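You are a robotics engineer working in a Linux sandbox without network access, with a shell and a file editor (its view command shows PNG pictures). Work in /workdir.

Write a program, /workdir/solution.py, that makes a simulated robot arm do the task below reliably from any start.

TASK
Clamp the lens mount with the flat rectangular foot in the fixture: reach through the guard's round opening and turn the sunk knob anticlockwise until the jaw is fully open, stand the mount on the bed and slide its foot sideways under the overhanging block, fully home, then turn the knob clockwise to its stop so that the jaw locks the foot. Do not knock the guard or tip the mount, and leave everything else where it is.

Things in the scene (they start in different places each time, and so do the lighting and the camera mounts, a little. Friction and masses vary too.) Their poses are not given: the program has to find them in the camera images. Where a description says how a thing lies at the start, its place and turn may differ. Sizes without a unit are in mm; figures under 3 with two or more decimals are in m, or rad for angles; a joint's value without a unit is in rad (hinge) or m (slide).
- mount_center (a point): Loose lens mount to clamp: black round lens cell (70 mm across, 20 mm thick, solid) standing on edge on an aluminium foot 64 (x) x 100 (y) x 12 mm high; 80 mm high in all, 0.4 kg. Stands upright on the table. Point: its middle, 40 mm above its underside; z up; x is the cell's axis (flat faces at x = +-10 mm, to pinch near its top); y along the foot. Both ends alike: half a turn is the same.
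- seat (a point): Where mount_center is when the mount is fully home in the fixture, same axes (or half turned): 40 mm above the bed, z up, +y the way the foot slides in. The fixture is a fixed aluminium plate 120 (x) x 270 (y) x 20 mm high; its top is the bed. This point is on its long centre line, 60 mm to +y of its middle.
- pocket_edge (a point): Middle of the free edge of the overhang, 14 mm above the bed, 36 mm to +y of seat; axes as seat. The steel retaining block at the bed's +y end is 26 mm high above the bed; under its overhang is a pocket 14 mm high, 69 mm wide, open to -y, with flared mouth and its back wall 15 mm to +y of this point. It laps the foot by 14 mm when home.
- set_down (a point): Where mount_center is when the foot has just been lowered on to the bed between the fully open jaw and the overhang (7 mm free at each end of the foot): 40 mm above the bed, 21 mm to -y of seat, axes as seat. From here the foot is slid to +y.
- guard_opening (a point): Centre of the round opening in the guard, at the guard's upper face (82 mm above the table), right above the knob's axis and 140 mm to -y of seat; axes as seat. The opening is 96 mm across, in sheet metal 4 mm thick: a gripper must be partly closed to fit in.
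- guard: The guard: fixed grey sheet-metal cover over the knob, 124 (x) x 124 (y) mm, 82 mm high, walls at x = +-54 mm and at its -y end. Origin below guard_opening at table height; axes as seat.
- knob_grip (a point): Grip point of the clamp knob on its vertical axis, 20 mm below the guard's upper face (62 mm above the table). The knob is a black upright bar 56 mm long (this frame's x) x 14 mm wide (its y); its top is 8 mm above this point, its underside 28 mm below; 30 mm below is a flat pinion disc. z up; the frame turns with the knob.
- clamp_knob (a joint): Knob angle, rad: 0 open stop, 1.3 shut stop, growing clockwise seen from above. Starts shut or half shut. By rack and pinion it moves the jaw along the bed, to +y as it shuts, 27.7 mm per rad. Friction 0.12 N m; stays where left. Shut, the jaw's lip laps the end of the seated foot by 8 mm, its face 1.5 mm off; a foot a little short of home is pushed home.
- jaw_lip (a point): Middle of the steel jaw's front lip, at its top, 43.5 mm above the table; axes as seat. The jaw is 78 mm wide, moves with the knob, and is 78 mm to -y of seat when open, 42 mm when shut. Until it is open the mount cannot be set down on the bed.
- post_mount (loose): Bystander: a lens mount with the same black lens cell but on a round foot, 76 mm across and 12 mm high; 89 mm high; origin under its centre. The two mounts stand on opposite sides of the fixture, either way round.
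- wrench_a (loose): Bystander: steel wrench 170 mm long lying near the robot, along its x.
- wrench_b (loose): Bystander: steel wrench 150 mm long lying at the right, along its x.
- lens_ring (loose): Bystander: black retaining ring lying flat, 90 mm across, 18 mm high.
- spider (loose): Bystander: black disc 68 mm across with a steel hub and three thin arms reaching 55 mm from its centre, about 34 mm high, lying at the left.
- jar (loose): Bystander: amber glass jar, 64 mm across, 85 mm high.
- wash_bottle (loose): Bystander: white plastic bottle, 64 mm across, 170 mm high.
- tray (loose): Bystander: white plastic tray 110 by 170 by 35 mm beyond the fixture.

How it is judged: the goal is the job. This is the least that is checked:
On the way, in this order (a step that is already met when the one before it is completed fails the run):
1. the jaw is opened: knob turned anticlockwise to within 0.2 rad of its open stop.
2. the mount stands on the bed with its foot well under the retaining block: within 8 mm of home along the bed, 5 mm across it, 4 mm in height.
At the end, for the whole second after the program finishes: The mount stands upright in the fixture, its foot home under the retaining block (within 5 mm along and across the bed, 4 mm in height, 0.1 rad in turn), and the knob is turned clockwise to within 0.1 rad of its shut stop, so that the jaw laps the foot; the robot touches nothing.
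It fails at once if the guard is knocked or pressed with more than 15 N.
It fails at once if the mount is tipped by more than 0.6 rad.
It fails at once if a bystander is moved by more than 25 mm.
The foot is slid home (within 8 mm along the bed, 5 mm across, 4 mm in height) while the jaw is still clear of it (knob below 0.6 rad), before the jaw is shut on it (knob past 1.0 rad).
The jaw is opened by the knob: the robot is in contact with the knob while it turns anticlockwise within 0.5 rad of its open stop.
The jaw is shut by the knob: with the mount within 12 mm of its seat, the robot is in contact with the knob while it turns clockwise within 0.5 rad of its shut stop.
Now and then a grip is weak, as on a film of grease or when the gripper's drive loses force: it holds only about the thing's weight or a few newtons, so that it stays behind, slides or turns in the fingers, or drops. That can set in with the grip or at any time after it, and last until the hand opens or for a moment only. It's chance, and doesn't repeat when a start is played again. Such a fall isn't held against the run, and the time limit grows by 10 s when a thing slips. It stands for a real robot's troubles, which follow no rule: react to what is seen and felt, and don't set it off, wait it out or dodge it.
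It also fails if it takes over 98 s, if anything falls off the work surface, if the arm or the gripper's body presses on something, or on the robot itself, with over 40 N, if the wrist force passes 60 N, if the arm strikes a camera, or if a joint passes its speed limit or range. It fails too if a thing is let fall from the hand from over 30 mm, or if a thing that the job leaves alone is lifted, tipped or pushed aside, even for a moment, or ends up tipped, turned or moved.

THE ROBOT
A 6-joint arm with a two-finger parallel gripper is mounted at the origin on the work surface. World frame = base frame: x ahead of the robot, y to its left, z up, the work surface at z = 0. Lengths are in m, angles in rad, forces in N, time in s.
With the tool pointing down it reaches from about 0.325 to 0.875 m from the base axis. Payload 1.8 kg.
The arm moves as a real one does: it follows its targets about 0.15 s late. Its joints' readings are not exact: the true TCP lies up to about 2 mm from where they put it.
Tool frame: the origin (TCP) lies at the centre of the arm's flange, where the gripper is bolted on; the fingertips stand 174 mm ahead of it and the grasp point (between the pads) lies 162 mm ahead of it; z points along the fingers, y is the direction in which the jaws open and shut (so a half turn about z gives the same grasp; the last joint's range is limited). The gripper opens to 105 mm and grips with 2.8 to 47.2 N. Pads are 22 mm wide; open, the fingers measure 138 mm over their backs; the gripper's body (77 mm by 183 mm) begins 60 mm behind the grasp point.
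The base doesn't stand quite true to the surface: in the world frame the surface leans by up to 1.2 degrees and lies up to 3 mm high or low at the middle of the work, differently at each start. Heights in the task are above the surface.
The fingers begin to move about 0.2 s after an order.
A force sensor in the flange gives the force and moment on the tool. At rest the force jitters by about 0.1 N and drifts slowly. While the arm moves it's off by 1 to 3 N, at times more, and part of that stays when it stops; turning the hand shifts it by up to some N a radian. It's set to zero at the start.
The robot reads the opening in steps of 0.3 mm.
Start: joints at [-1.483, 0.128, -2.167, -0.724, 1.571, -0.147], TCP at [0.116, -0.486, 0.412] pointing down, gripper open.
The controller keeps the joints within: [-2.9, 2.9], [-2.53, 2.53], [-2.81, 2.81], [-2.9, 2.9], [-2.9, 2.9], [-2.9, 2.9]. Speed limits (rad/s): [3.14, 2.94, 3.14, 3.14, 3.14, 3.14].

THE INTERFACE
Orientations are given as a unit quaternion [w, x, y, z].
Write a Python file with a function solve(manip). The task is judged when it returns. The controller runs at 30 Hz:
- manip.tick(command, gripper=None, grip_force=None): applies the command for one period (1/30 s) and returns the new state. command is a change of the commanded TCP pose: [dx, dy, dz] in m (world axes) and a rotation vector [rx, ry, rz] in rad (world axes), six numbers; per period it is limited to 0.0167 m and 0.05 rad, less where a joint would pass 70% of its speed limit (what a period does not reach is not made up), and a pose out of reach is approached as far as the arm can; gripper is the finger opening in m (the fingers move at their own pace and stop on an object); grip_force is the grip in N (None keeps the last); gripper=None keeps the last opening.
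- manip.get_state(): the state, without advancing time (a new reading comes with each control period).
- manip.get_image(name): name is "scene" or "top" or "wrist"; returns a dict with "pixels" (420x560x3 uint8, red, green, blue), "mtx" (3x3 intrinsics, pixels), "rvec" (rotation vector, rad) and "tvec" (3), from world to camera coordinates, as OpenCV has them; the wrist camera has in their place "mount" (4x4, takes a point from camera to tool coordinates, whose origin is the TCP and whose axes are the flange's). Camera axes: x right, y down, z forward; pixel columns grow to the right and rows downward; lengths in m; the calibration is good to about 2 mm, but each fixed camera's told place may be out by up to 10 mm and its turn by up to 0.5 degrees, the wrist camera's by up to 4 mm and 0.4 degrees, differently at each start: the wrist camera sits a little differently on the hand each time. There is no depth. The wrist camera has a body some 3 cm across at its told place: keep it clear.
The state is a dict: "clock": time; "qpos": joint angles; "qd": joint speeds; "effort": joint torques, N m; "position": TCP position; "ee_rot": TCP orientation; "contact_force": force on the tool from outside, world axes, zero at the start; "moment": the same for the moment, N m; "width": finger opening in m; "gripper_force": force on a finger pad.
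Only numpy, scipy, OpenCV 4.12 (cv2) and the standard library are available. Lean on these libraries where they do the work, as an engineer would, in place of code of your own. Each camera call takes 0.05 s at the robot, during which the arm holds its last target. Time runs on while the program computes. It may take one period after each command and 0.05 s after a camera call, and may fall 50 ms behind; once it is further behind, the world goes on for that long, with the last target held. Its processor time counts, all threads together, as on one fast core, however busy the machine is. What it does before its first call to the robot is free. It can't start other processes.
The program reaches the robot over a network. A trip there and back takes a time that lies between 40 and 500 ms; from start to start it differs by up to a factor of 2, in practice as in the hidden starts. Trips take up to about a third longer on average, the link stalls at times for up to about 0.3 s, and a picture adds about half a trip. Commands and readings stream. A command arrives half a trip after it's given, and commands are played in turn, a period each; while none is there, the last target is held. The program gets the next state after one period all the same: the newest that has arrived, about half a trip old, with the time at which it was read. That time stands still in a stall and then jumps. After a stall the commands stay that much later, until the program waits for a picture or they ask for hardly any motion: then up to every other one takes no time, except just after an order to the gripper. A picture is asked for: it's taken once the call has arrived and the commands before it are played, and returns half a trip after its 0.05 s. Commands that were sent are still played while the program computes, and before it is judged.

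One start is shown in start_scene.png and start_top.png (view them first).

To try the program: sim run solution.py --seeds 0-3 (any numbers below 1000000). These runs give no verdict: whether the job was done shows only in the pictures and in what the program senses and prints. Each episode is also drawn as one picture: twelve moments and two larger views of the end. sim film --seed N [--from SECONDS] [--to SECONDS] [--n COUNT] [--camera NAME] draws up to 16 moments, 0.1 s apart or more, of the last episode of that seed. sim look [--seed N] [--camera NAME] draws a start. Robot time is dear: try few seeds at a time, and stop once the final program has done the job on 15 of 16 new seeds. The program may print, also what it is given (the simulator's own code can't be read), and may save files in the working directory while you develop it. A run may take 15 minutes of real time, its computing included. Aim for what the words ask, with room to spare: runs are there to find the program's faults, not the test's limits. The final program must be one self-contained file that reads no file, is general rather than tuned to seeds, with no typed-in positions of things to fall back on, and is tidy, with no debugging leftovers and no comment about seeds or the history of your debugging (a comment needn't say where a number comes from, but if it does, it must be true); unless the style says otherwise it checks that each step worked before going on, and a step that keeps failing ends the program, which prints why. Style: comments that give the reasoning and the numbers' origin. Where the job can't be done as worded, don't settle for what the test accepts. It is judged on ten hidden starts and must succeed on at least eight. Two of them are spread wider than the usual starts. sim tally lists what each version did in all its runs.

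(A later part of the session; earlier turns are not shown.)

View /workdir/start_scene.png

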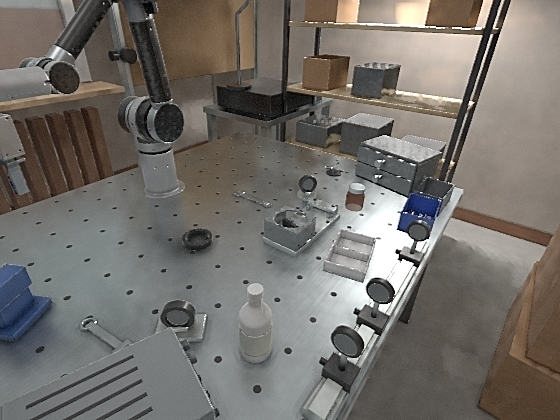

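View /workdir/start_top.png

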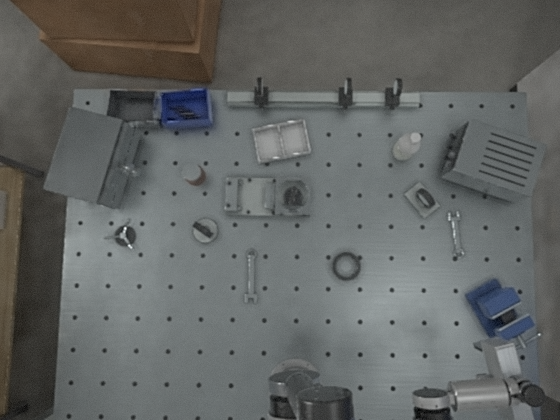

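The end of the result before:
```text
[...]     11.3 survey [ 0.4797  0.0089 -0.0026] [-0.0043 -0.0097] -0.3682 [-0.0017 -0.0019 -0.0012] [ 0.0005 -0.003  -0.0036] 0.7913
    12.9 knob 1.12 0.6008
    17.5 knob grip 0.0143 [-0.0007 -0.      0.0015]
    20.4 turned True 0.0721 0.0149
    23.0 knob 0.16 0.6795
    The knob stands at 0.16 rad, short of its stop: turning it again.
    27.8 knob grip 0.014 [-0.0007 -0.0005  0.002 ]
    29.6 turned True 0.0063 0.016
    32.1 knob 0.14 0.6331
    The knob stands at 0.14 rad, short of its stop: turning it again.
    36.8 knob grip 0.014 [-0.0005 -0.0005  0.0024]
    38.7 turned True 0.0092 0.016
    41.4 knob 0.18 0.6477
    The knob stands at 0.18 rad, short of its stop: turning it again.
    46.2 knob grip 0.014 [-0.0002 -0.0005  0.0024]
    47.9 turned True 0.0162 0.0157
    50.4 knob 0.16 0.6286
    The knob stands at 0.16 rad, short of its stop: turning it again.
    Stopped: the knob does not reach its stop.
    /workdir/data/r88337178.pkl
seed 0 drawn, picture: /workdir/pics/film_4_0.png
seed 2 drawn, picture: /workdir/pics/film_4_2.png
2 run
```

```bash
cd /workdir; python3 -c "import matplotlib; print(matplotlib.__version__)"; cat > tools.py <<'E'
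import pickle,cv2,numpy as np,sys
from scipy.spatial.transform import Rotation
def load(n): return pickle.load(open(f'/workdir/data/{n}.pkl','rb'))
def plot(L,t0,t1,fn='m2.png'):
    S=[s for c,s,g in L['s'] if t0<=s['clock']<=t1]; t=np.array([s['clock'] for s in S])
    R=Rotation.from_quat([s['ee_rot'] for s in S],scalar_first=True).as_matrix(); P=np.array([s['position'] for s in S])+R[:,:,2]*.162
    rows=[('F',np.array([s['contact_force'] for s in S])),('M',np.array([s['moment'] for s in S])),('Mz',np.array([s['moment'][2:] for s in S])),('yaw',np.arctan2(R[:,1,0],R[:,0,0])[:,None]),('w,gf',np.array([[s['width']*1000,s['gripper_force']] for s in S])),('p',(P-np.r_[np.median(P,0)[:2],0])*1000)]
    I=np.full((200*len(rows),1600,3),255,np.uint8)
    X=lambda t:60+(t-t0)/(t1-t0)*1530
    for k,(n,Y) in enumerate(rows):
        lo,hi=Y.min(),Y.max()+1e-9; f=lambda y:k*200+185-(y-lo)/(hi-lo)*170
        for y in np.linspace(lo,hi,5): cv2.line(I,(60,int(f(y))),(1600,int(f(y))),(225,)*3); cv2.putText(I,'%.2f'%y,(0,int(f(y))+4),0,.42,(0,0,0))
        for tt in range(int(t0)+1,int(t1)+1): cv2.line(I,(int(X(tt)),k*200),(int(X(tt)),k*200+190),(225,)*3); cv2.putText(I,str(tt),(int(X(tt)),k*200+198),0,.4,(0,0,0))
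        for j,c in zip(range(Y.shape[1]),[(0,0,255),(0,150,0),(255,0,0)]): cv2.polylines(I,[np.c_[X(t),f(Y[:,j])].astype(np.int32)],False,c)
        cv2.putText(I,n,(70,k*200+14),0,.5,(0,0,0))
    cv2.imwrite(fn,I)
def sheet(ims,fn='m.png',n=3):
    ims=list(ims); ims+=[ims[0]*0]*(-len(ims)%n)
    cv2.imwrite(fn,np.vstack([np.hstack(ims[k:k+n]) for k in range(0,len(ims),n)]))
def px(L,i): return L['im'][i][1]['pixels'][:,:,::-1].copy()
E
python3 -c "
from tools import *
A=load('r88336264');B=load('r88337178'); plot(A,11,30)
sheet([px(A,i) for i in (3,4,5,6,7,2)]+[px(B,i) for i in (5,6,7)])"
```

View /workdir/m.png

View /workdir/m2.png

```text
Traceback (most recent call last):
  File "<string>", line 1, in <module>
    import matplotlib; print(matplotlib.__version__)
    ^^^^^^^^^^^^^^^^^
ModuleNotFoundError: No module named 'matplotlib'
```

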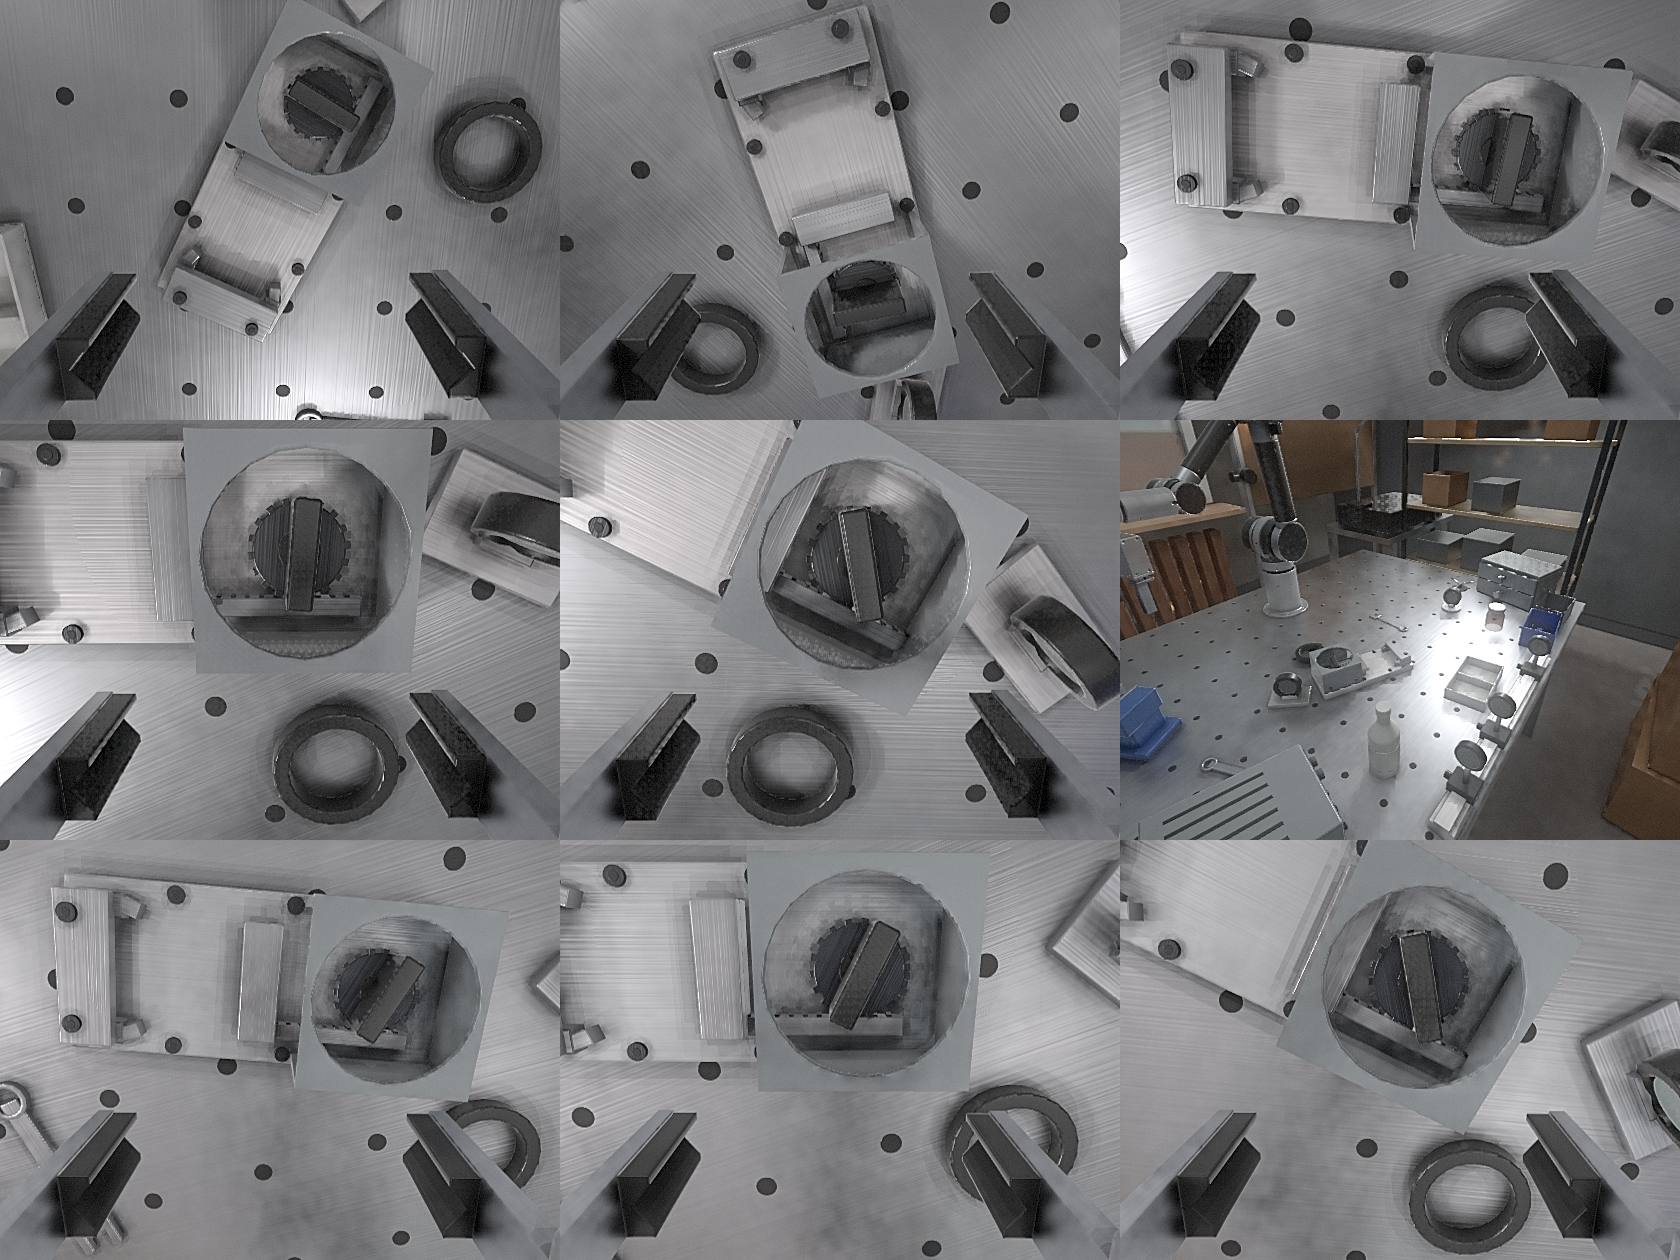

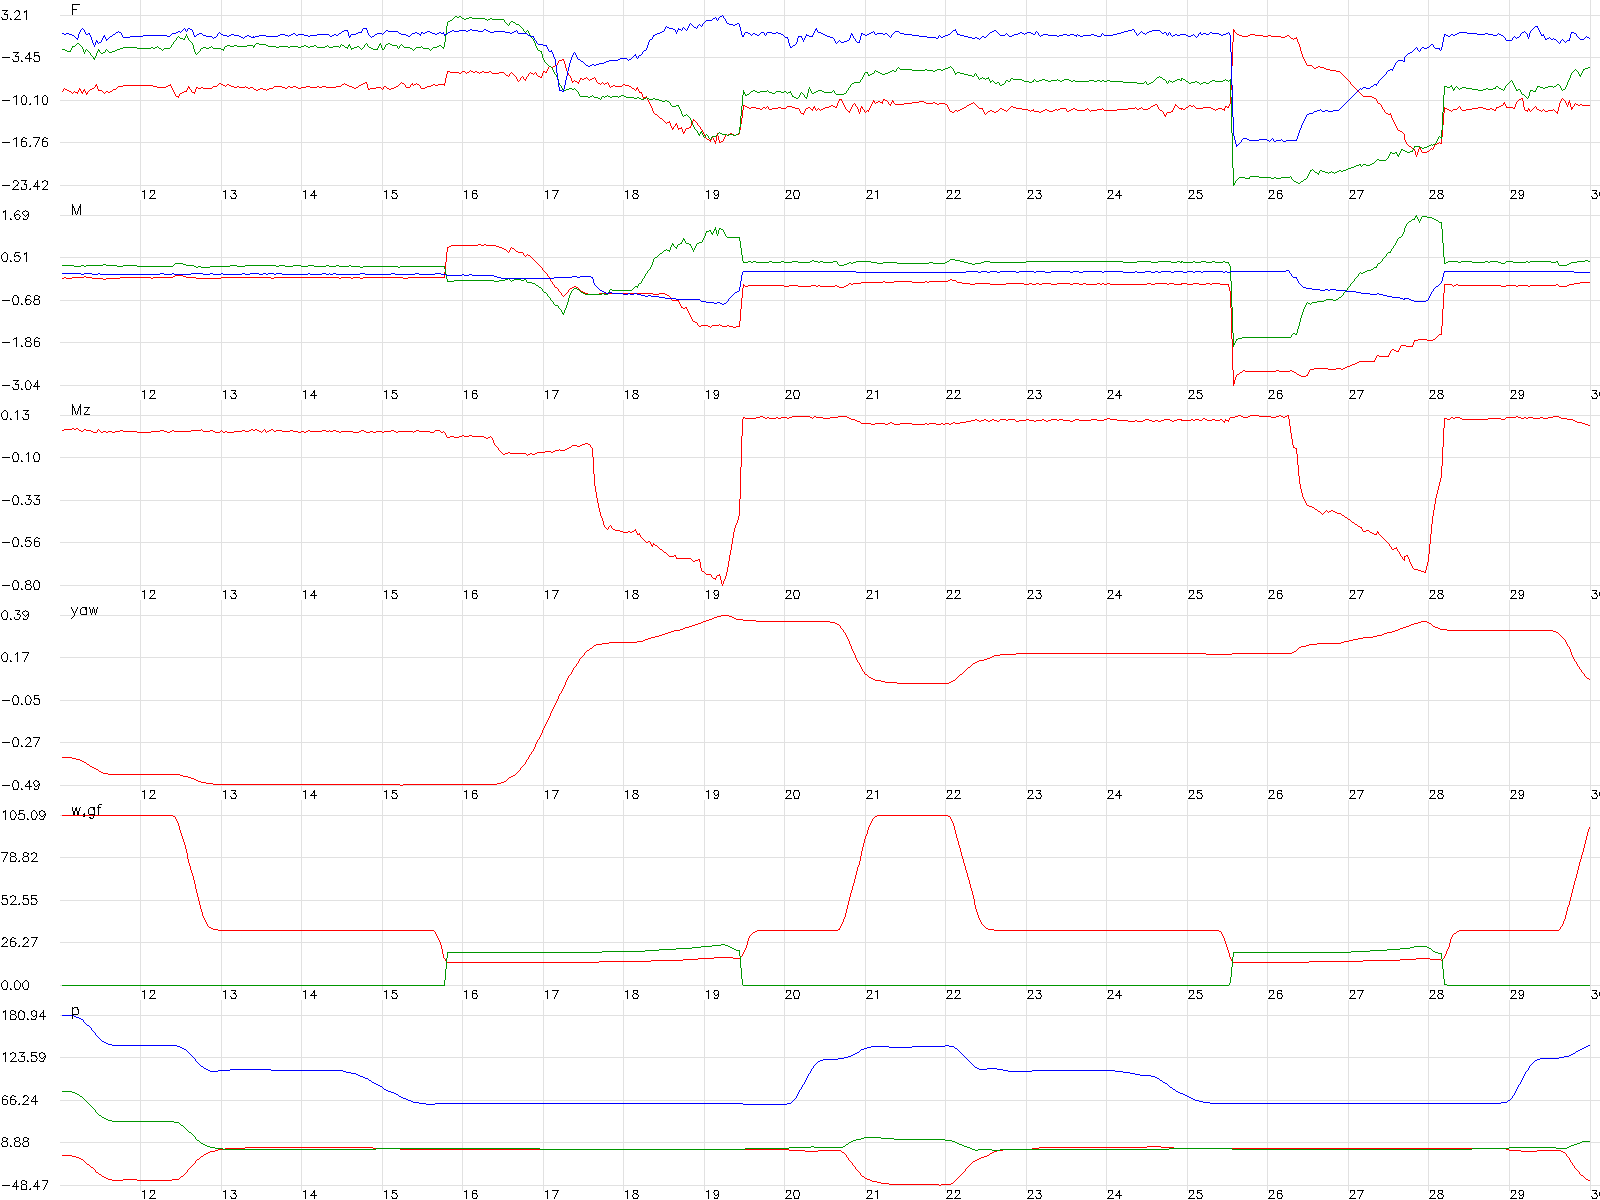

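```bash
cd /workdir; cat >> tools.py <<'E'
def track(L,t0,t1,k=6):
    np.set_printoptions(precision=2,suppress=True,linewidth=170)
    s0=L['im'][0][2]; P=s0['position'].copy(); R=Rotation.from_quat(s0['ee_rot'],scalar_first=True)
    for i,(c,s,g) in enumerate(L['s']):
        P+=c[:3]; R=Rotation.from_rotvec(c[3:])*R; r=Rotation.from_quat(s['ee_rot'],scalar_first=True)
        if t0<s['clock']<t1 and i%k==0:
            G=P+R.apply([0,0,.162]); H=s['position']+r.apply([0,0,.162])
            print('%.2f'%s['clock'],G*1000,(H-G)*1000,(r*R.inv()).as_rotvec()*1000,'%.3f'%abs(s['qd']).max(),s['contact_force'],'%.1f %.1f'%(s['width']*1000,s['gripper_force']))
E
python3 -c "
from tools import *
track(load('r88336264'),11,17);print();track(load('r88337178'),11,30)"
```

```text
11.09 [ 448.85 -144.28  157.91] [18.45 22.02 22.93] [-1.24 -2.61 47.86] 0.073 [-8.54 -2.44  0.29] 105.1 0.0
11.28 [ 434.38 -162.24  140.43] [27.29 32.12 33.87] [-3.08 -6.17 66.92] 0.421 [-9.06 -1.86  1.05] 105.1 0.0
11.48 [ 434.02 -162.69  140.  ] [ 8.64  9.83 10.66] [-1.05 -1.8  18.51] 0.453 [-8.54 -2.26 -1.33] 105.1 0.0
11.69 [ 434.02 -162.69  140.  ] [ 0.06  0.08 -0.13] [ 0.94  1.77 -1.97] 0.057 [-8.48 -2.33  0.33] 105.1 0.0
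12.17 [ 435.89 -164.31  138.52] [-1.64  1.39  1.84] [-0.78 -0.81  2.27] 0.001 [-8.01 -1.96 -0.05] 105.1 0.0
12.37 [ 458.   -183.33  121.17] [-23.75  20.41  19.19] [-3.66 -0.1  30.18] 0.002 [-7.73 -1.95 -0.  ] 105.1 0.0
12.57 [ 476.96 -199.65  106.28] [-31.86  26.78  26.68] [-7.6  -1.93 41.42] 0.488 [-8.74  0.15  0.58] 82.9 0.0
12.76 [ 477.43 -200.06  105.9 ] [-11.74   8.07   5.94] [-2.68  6.39 14.18] 0.404 [-8.16 -2.02  0.32] 46.4 0.0
12.97 [ 477.43 -200.06  105.9 ] [-2.26  0.7  -0.18] [-0.85  3.14  2.12] 0.046 [-7.56 -2.05  0.53] 34.0 0.0
13.18 [ 477.71 -200.02  105.42] [-0.57 -0.22  1.6 ] [-2.96 -1.54  1.31] 0.009 [-8.07 -1.59 -0.05] 34.0 0.0
13.38 [ 477.99 -199.98  104.95] [-0.25 -0.49  2.47] [-4.05 -3.21  1.32] 0.008 [-8.1  -1.63 -0.3 ] 34.0 0.0
13.57 [ 477.99 -199.98  104.95] [ 0.67 -0.73  2.29] [-3.26 -4.39  0.23] 0.018 [-8.59 -1.5  -0.14] 34.0 0.0
13.77 [ 476.85 -199.41  104.14] [ 1.63 -1.13  2.11] [-2.83 -5.93 -0.87] 0.004 [-8.11 -1.72  0.21] 34.0 0.0
13.97 [ 476.85 -199.41  104.14] [ 1.64 -1.13  2.04] [-2.75 -5.85 -0.88] 0.001 [-8.26 -1.8   0.22] 34.0 0.0
14.18 [ 476.85 -199.41  104.04] [ 1.63 -1.12  2.09] [-2.7  -5.78 -0.89] 0.001 [-8.14 -1.62 -0.01] 34.0 0.0
14.36 [ 476.75 -199.34   99.67] [ 1.71 -1.19  6.44] [-2.69 -5.94 -0.99] 0.001 [-8.16 -1.83 -0.08] 34.0 0.0
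14.57 [ 476.54 -199.18   90.01] [ 1.21 -0.91 13.56] [-0.16 -2.19 -1.21] 0.067 [-7.88 -2.08  0.71] 34.0 0.0
14.78 [ 476.27 -198.98   77.95] [ 2.19 -1.54 18.85] [-1.53 -5.02 -1.48] 0.173 [-7.45 -1.95  1.08] 34.0 0.0
14.97 [ 476.03 -198.8    67.11] [ 0.93 -0.86 17.43] [-0.02 -2.6  -1.72] 0.190 [-8.09 -1.3   0.3 ] 34.0 0.0
15.18 [ 475.89 -198.7    60.74] [ 0.5  -0.79 12.37] [-0.3  -1.98 -1.87] 0.177 [-8.   -1.51  0.7 ] 34.0 0.0
15.38 [ 475.87 -198.69   59.89] [ 0.03 -0.71  4.13] [-0.52 -0.82 -1.21] 0.106 [-7.59 -2.14  0.29] 34.0 0.0
15.57 [ 475.87 -198.69   59.89] [ 0.   -0.69  0.82] [-0.68 -1.07 -1.2 ] 0.016 [-8.04 -2.09  0.58] 34.0 0.0
15.77 [ 475.87 -198.69   59.89] [ 0.2  -0.81  1.01] [-1.25 -2.03 -0.59] 0.001 [-7.73 -1.96  0.48] 17.7 0.0
15.97 [ 475.87 -198.69   59.89] [ 0.27 -0.66  1.01] [-0.73 -2.33 -0.75] 0.001 [-5.95  2.92  0.78] 14.1 19.8
16.17 [ 475.87 -198.69   59.89] [ 0.28 -0.66  1.01] [-0.73 -2.31 -5.79] 0.001 [-5.68  2.65  0.82] 14.1 19.8
16.38 [ 475.84 -198.76   59.89] [ 0.31 -0.59  1.01] [ -0.67  -1.92 -78.7 ] 0.035 [-5.91  2.49  0.51] 14.1 19.9
16.57 [ 475.8  -198.9    59.89] [ 0.33 -0.48  1.01] [  -0.5    -1.34 -189.89] 0.277 [-6.44  1.58  0.46] 14.1 19.9
16.77 [ 475.77 -199.09   59.89] [ 0.29 -0.42  1.01] [  -0.43   -0.66 -289.17] 0.604 [-7.04  0.52  0.36] 14.1 19.9
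16.98 [ 475.78 -199.27   59.89] [ 0.17 -0.49  1.02] [  -0.49   -0.23 -311.69] 0.855 [-6.63 -2.5  -1.42] 14.1 19.9

11.13 [413.68 -44.64 180.  ] [0.79 2.46 0.94] [ 1.16 -2.35 10.34] 0.052 [0.14 2.47 0.25] 105.1 0.0
11.32 [413.68 -44.64 180.  ] [0.59 0.82 0.96] [ 1.07 -2.67  2.51] 0.014 [-0.21  2.34  0.3 ] 105.1 0.0
11.97 [406.1  -55.46 170.  ] [ 7.92 10.48 10.92] [-0.83 -2.02 20.39] 0.004 [-0.06  2.46  0.23] 105.1 0.0
12.13 [388.39 -80.75 146.62] [25.51 35.58 34.25] [-1.11 -2.56 67.56] 0.076 [ 0.31  2.76 -0.07] 105.1 0.0
12.36 [383.38 -87.91 140.  ] [22.01 29.11 29.91] [-3.14 -7.88 53.81] 0.606 [0.13 3.31 0.77] 105.1 0.0
12.50 [383.38 -87.91 140.  ] [10.13 12.81 13.66] [-1.92 -4.02 22.31] 0.637 [ 0.51  0.63 -0.08] 105.1 0.0
12.76 [383.38 -87.91 140.  ] [ 0.   -0.08 -0.09] [ 0.52  1.86 -2.35] 0.061 [0.12 1.94 0.77] 105.1 0.0
13.35 [385.35 -89.42 138.35] [-1.79  1.28  2.02] [-0.98 -0.43 14.52] 0.002 [-0.23  2.05 -0.04] 105.1 0.0
13.57 [ 408.49 -107.14  118.96] [-24.94  19.    21.41] [ -6.15   1.33 184.94] 0.001 [-0.09  2.12  0.15] 105.1 0.0
13.78 [ 428.35 -122.35  102.31] [-41.82  31.16  36.72] [-13.87  -2.66 290.72] 0.521 [-0.64  2.99  0.9 ] 98.6 0.0
13.95 [ 428.84 -122.73  101.89] [-23.03  15.98  20.41] [-10.8   -0.5  150.09] 0.817 [-0.19  2.25  0.75] 67.2 0.0
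14.18 [ 428.84 -122.73  101.89] [-6.25  2.12 -0.  ] [-1.11  8.98 17.1 ] 0.188 [ 0.6   1.33 -0.09] 35.1 0.0
14.38 [ 428.84 -122.73  101.89] [-1.22 -0.05  1.73] [-3.09 -0.87  2.1 ] 0.023 [ 0.21  1.19 -0.12] 34.0 0.0
14.57 [ 429.41 -122.46   99.83] [-0.41 -0.77  4.38] [-6.66 -5.74  1.84] 0.014 [-0.11  1.5   0.09] 34.0 0.0
14.78 [ 429.41 -122.46   99.83] [-0.37 -0.66  3.14] [-5.12 -3.89  1.38] 0.022 [-0.13  1.51  0.36] 34.0 0.0
14.96 [ 429.41 -122.46   99.83] [ 0.06 -0.48  0.97] [-1.95 -1.22  0.2 ] 0.022 [-0.19  1.26  0.12] 34.0 0.0
15.16 [ 428.8  -122.27  101.14] [ 0.73 -0.63 -0.63] [ 0.17  0.43 -1.17] 0.004 [-0.14  1.69  0.37] 34.0 0.0
15.37 [ 428.8  -122.27  101.14] [ 0.75 -0.63 -0.63] [ 0.19  0.38 -1.18] 0.002 [0.04 1.54 0.37] 34.0 0.0
15.57 [ 428.79 -122.26  100.23] [ 0.77 -0.64  0.29] [ 0.23  0.41 -1.21] 0.001 [-0.1   1.63  0.21] 34.0 0.0
15.75 [ 428.71 -122.16   93.35] [ 0.92 -0.78  7.36] [ 0.33  0.21 -1.43] 0.016 [-0.19  1.69  0.3 ] 34.0 0.0
15.93 [ 428.57 -122.     81.92] [ 2.24 -1.5  20.48] [-2.05 -5.45 -1.76] 0.070 [0.21 1.83 0.41] 34.0 0.0
16.18 [ 428.42 -121.83   69.79] [ 2.81 -1.87 26.5 ] [-3.83 -9.91 -2.13] 0.260 [-0.14  1.26  0.3 ] 34.0 0.0
16.33 [ 428.31 -121.71   61.04] [ 1.07 -1.12 23.09] [-0.14 -2.75 -2.41] 0.277 [0.76 1.5  0.88] 34.0 0.0
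16.56 [ 428.28 -121.67   58.52] [ 0.44 -1.12 13.  ] [-0.86 -1.39 -1.81] 0.236 [0.34 0.81 0.6 ] 34.0 0.0
16.77 [ 428.28 -121.67   58.52] [-0.18 -0.92  3.27] [-0.6   0.17 -1.8 ] 0.130 [-0.02  0.94  0.28] 34.0 0.0
16.92 [ 428.28 -121.67   58.52] [-0.29 -0.91  0.69] [-0.79  0.1  -1.81] 0.031 [0.34 0.95 0.47] 34.0 0.0
17.17 [ 428.28 -121.67   58.52] [ 0.25 -0.22  0.91] [ 1.86 -2.87 -1.28] 0.019 [ 0.14 15.13  3.05] 14.3 19.4
17.34 [ 428.28 -121.67   58.52] [ 0.2  -0.2   0.91] [ 1.92 -2.84 -1.32] 0.001 [ 3.19 13.82  2.77] 14.3 19.3
17.54 [ 428.28 -121.67   58.52] [ 0.2  -0.2   0.91] [ 1.92 -2.81 -5.04] 0.002 [ 3.27 13.79  2.6 ] 14.3 19.3
17.77 [ 428.28 -121.67   58.52] [ 0.2  -0.2   0.91] [  1.96  -2.2  -59.74] 0.001 [ 3.27 13.68  2.65] 14.3 19.3
17.98 [ 428.28 -121.66   58.52] [ 0.19 -0.22  0.91] [   2.02   -1.08 -158.51] 0.196 [ 2.71 13.52  3.1 ] 14.3 19.3
18.16 [ 428.29 -121.65   58.52] [ 0.16 -0.26  0.9 ] [   1.97    0.09 -255.39] 0.465 [ 2.59 12.49  3.39] 14.3 19.4
18.36 [ 428.29 -121.64   58.52] [ 0.11 -0.35  0.9 ] [   1.81    0.9  -322.1 ] 0.578 [ 0.02 10.37  4.25] 14.3 19.4
18.55 [ 428.28 -121.63   58.52] [ 0.07 -0.45  0.89] [   1.87    1.54 -377.8 ] 0.799 [-1.87  8.7   3.02] 14.3 19.4
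18.77 [ 428.28 -121.62   58.52] [ 0.03 -0.6   0.9 ] [   1.5     1.26 -346.08] 0.914 [-2.75  3.99  3.6 ] 14.3 19.4
18.95 [ 428.28 -121.61   58.52] [-0.01 -0.78  0.9 ] [   0.89    0.9  -295.1 ] 0.869 [-2.75  2.14  1.93] 14.3 19.4
19.17 [ 428.28 -121.61   58.52] [-0.03 -0.95  0.92] [  -0.24   -0.05 -179.05] 0.688 [-1.78 -0.64  0.52] 14.3 19.4
19.38 [ 428.28 -121.61   58.52] [-0.03 -1.03  0.93] [ -0.98  -0.74 -98.41] 0.371 [-0.13 -2.41 -1.89] 14.3 19.4
19.57 [ 428.28 -121.61   58.52] [-0.03 -1.1   0.94] [ -1.63  -1.26 -33.67] 0.277 [ 0.51 -3.   -2.66] 14.3 19.4
19.75 [ 428.28 -121.61   58.52] [-0.03 -1.12  0.94] [-1.84 -1.51 -5.9 ] 0.051 [ 0.74 -3.84 -2.86] 14.3 19.4
19.95 [ 428.28 -121.61   58.52] [-0.03 -1.13  0.95] [ -1.82  -1.42 -16.73] 0.004 [ 1.2  -3.97 -3.08] 14.3 19.4
20.17 [ 428.27 -121.6    58.52] [-0.03 -1.13  0.94] [ -1.69  -1.16 -45.12] 0.034 [ 0.92 -4.19 -2.98] 14.3 19.4
20.36 [ 428.27 -121.6    58.52] [-0.03 -1.13  0.94] [ -1.66  -1.06 -56.51] 0.127 [ 0.66 -4.05 -2.94] 14.6 19.9
20.57 [ 428.27 -121.6    58.52] [-0.04 -1.15  0.94] [-2.02 -1.8  26.73] 0.147 [-0.12 -3.81 -2.75] 15.2 21.6
20.77 [ 428.27 -121.6    58.52] [-0.07 -1.17  0.93] [-2.16 -1.61 19.49] 0.191 [-0.47 -3.01 -1.52] 14.9 20.7
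20.96 [ 428.27 -121.6    58.52] [-0.05 -0.99  0.91] [-1.47 -1.62  3.69] 0.036 [-0.81  2.85  0.34] 26.7 0.0
21.18 [ 428.27 -121.6    69.63] [ -0.07  -0.98 -10.2 ] [-1.44 -1.55  0.05] 0.005 [-1.42  3.48  0.25] 34.0 0.0
21.36 [ 428.27 -121.6   108.85] [  0.03  -0.78 -49.42] [-0.43 -2.04 -0.68] 0.004 [-1.5   3.3   0.43] 34.0 0.0
21.57 [ 428.27 -121.6   125.63] [ -2.14   0.34 -56.8 ] [ 5.79 10.18 -0.93] 0.679 [-2.19  2.5  -1.63] 34.0 0.0
21.77 [ 428.27 -121.6   125.63] [ -3.29   0.9  -18.1 ] [ 3.46  5.33 -0.91] 0.710 [-1.91  2.67  0.42] 34.0 0.0
21.98 [ 412.45 -118.72  130.47] [14.04 -2.71 -5.21] [ 2.47 -4.28 74.5 ] 0.113 [-1.07  2.63  0.37] 34.0 0.0
22.16 [ 382.05 -113.2   139.77] [ 44.85  -8.43 -15.05] [ 10.37  -3.69 217.81] 0.052 [-1.29  2.64  0.08] 34.0 0.0
22.38 [ 379.24 -112.68  140.63] [ 34.91  -3.09 -11.55] [ 12.46  -1.21 154.89] 0.613 [0.58 2.29 0.35] 61.0 0.0
22.56 [ 379.24 -112.68  140.63] [ 9.9   2.74 -2.11] [ 7.9   0.13 43.31] 0.333 [-0.85  2.65 -0.04] 95.8 0.0
22.77 [ 379.24 -112.68  140.63] [2.49 1.82 0.49] [ 2.61 -1.51  7.72] 0.032 [-0.74  2.55  0.38] 104.8 0.0
22.95 [ 379.24 -112.68  140.63] [0.91 0.58 0.09] [ 1.91 -0.37  2.02] 0.015 [-0.28  3.3   0.01] 105.1 0.0
23.55 [ 388.44 -114.45  133.45] [-8.81  1.54  8.1 ] [ -1.8   -1.36 -29.08] 0.001 [-0.81  3.11  0.1 ] 105.1 0.0
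23.74 [ 418.89 -120.28  109.69] [-39.04   7.25  32.13] [  -8.08    0.56 -125.22] 0.053 [-0.69  3.41  0.12] 105.1 0.0
23.95 [ 428.09 -122.04  102.52] [-35.19   2.74  29.84] [ -12.04   -3.33 -111.24] 0.626 [-1.81  1.91  0.82] 82.9 0.0
24.13 [ 428.09 -122.04  102.52] [-13.51  -2.25   7.87] [ -3.57   4.28 -41.73] 0.467 [0.22 2.9  0.74] 48.1 0.0
24.34 [ 428.09 -122.04  102.52] [-3.36 -2.39  1.11] [ -0.55   1.42 -10.51] 0.046 [-1.84  2.57  0.36] 34.3 0.0
24.52 [ 428.09 -122.04  102.52] [-0.44 -1.18  2.38] [-1.69 -3.8  -3.29] 0.018 [-1.52  2.85  0.06] 34.0 0.0
24.74 [ 428.91 -121.78   99.37] [-0.56 -0.61  4.77] [-2.26 -7.93 -1.74] 0.018 [-1.34  2.79  0.19] 34.0 0.0
24.93 [ 428.91 -121.78   99.37] [-0.47 -0.42  4.06] [-1.54 -6.85 -1.23] 0.018 [-1.34  2.88  0.46] 34.0 0.0
25.06 [ 428.91 -121.78   99.37] [ 0.2  -0.21  1.99] [-0.11 -3.87 -0.13] 0.057 [-1.42  2.92  0.08] 34.0 0.0
25.34 [ 428.75 -122.79  101.45] [ 0.35  1.04 -1.62] [4.14 2.06 2.97] 0.001 [-1.08  2.78  0.14] 34.0 0.0
25.52 [ 428.75 -122.79  101.45] [ 0.36  1.03 -1.61] [4.12 2.04 2.97] 0.002 [-1.01  3.09  0.31] 34.0 0.0
25.73 [ 428.74 -122.79  101.04] [ 0.65  0.9  -0.88] [3.45 0.62 2.99] 0.002 [-1.25  3.11  0.07] 34.0 0.0
25.95 [ 428.7  -122.85   95.27] [1.29 0.67 6.54] [ 2.15 -2.48  3.36] 0.021 [-1.08  3.14 -0.19] 34.0 0.0
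26.14 [ 428.61 -122.96   84.45] [ 2.09  0.22 18.57] [-0.06 -5.68  3.27] 0.084 [-1.54  3.15 -0.32] 34.0 0.0
26.34 [ 428.51 -123.08   72.25] [ 4.37 -0.88 28.11] [ -4.33 -13.5    3.41] 0.224 [-1.31  3.01  0.17] 34.0 0.0
26.55 [ 428.44 -123.17   62.78] [ 1.82  0.44 22.  ] [ 0.55 -3.65  3.31] 0.280 [-1.08  2.76 -0.1 ] 34.0 0.0
26.74 [ 428.41 -123.21   59.22] [ 0.33  1.05 16.47] [2.42 1.51 3.13] 0.145 [-1.19  2.64  0.4 ] 34.0 0.0
26.95 [ 428.41 -123.21   59.22] [1.23 0.62 9.51] [-0.15 -3.85  2.65] 0.225 [-1.49  2.69  0.21] 34.0 0.0
27.12 [ 428.41 -123.21   59.22] [0.03 0.71 1.58] [1.82 0.25 1.37] 0.097 [-1.17  3.31 -0.3 ] 34.0 0.0
27.34 [ 428.41 -123.21   59.22] [ 0.12 -0.19  0.69] [ 0.24 -1.35 -0.14] 0.007 [-1.19  3.07  0.24] 31.8 0.0
27.53 [ 428.41 -123.21   59.22] [0.04 0.24 0.67] [ 1.61 -1.77  0.45] 0.003 [-1.24 12.06  5.5 ] 14.1 19.9
27.73 [ 428.41 -123.21   59.22] [0.05 0.23 0.67] [ 1.61 -1.77  0.44] 0.001 [-1.42 12.36  6.17] 14.1 19.9
27.91 [ 428.44 -123.2    59.22] [0.01 0.23 0.67] [  1.92  -1.14 -59.54] 0.003 [-1.36 12.51  6.54] 14.1 19.9
28.14 [ 428.44 -123.2    59.22] [0.05 0.25 0.67] [  2.05  -1.32 -51.85] 0.252 [-0.37 12.07  5.57] 14.1 19.9
28.36 [ 428.44 -123.2    59.22] [0.12 0.27 0.7 ] [  1.99  -1.83 -11.24] 0.054 [ 2.7  11.72  3.2 ] 14.1 20.4
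28.53 [ 428.45 -123.2    59.22] [0.14 0.26 0.72] [  1.95  -1.94 -16.96] 0.006 [ 3.04 11.99  0.25] 14.1 20.5
28.74 [ 428.46 -123.19   59.22] [0.13 0.26 0.72] [  2.08  -1.62 -45.88] 0.001 [ 3.15 12.07  0.5 ] 14.1 20.5
28.94 [ 428.48 -123.19   59.22] [0.14 0.27 0.73] [  2.26  -1.51 -61.3 ] 0.127 [ 3.05 11.52 -0.11] 14.3 20.8
29.15 [ 428.5  -123.18   59.22] [0.15 0.27 0.74] [  2.24  -1.47 -61.9 ] 0.145 [ 4.29 11.32 -0.12] 14.9 21.6
29.35 [ 428.51 -123.17   59.22] [0.13 0.26 0.74] [  2.21  -1.37 -62.19] 0.140 [ 3.92 11.44  0.11] 15.5 22.2
29.55 [ 428.49 -123.14   59.23] [0.16 0.24 0.74] [ 2.14 -1.93 -7.02] 0.159 [ 3.92 10.81  0.32] 16.0 23.4
29.74 [ 428.48 -123.14   59.24] [0.19 0.24 0.73] [ 1.96 -2.32 35.22] 0.117 [ 3.67 10.9   0.13] 16.6 24.2
29.95 [ 428.48 -123.14   59.24] [0.16 0.23 0.73] [ 2.   -2.1  16.57] 0.200 [ 1.95 10.    1.1 ] 16.0 21.4
```

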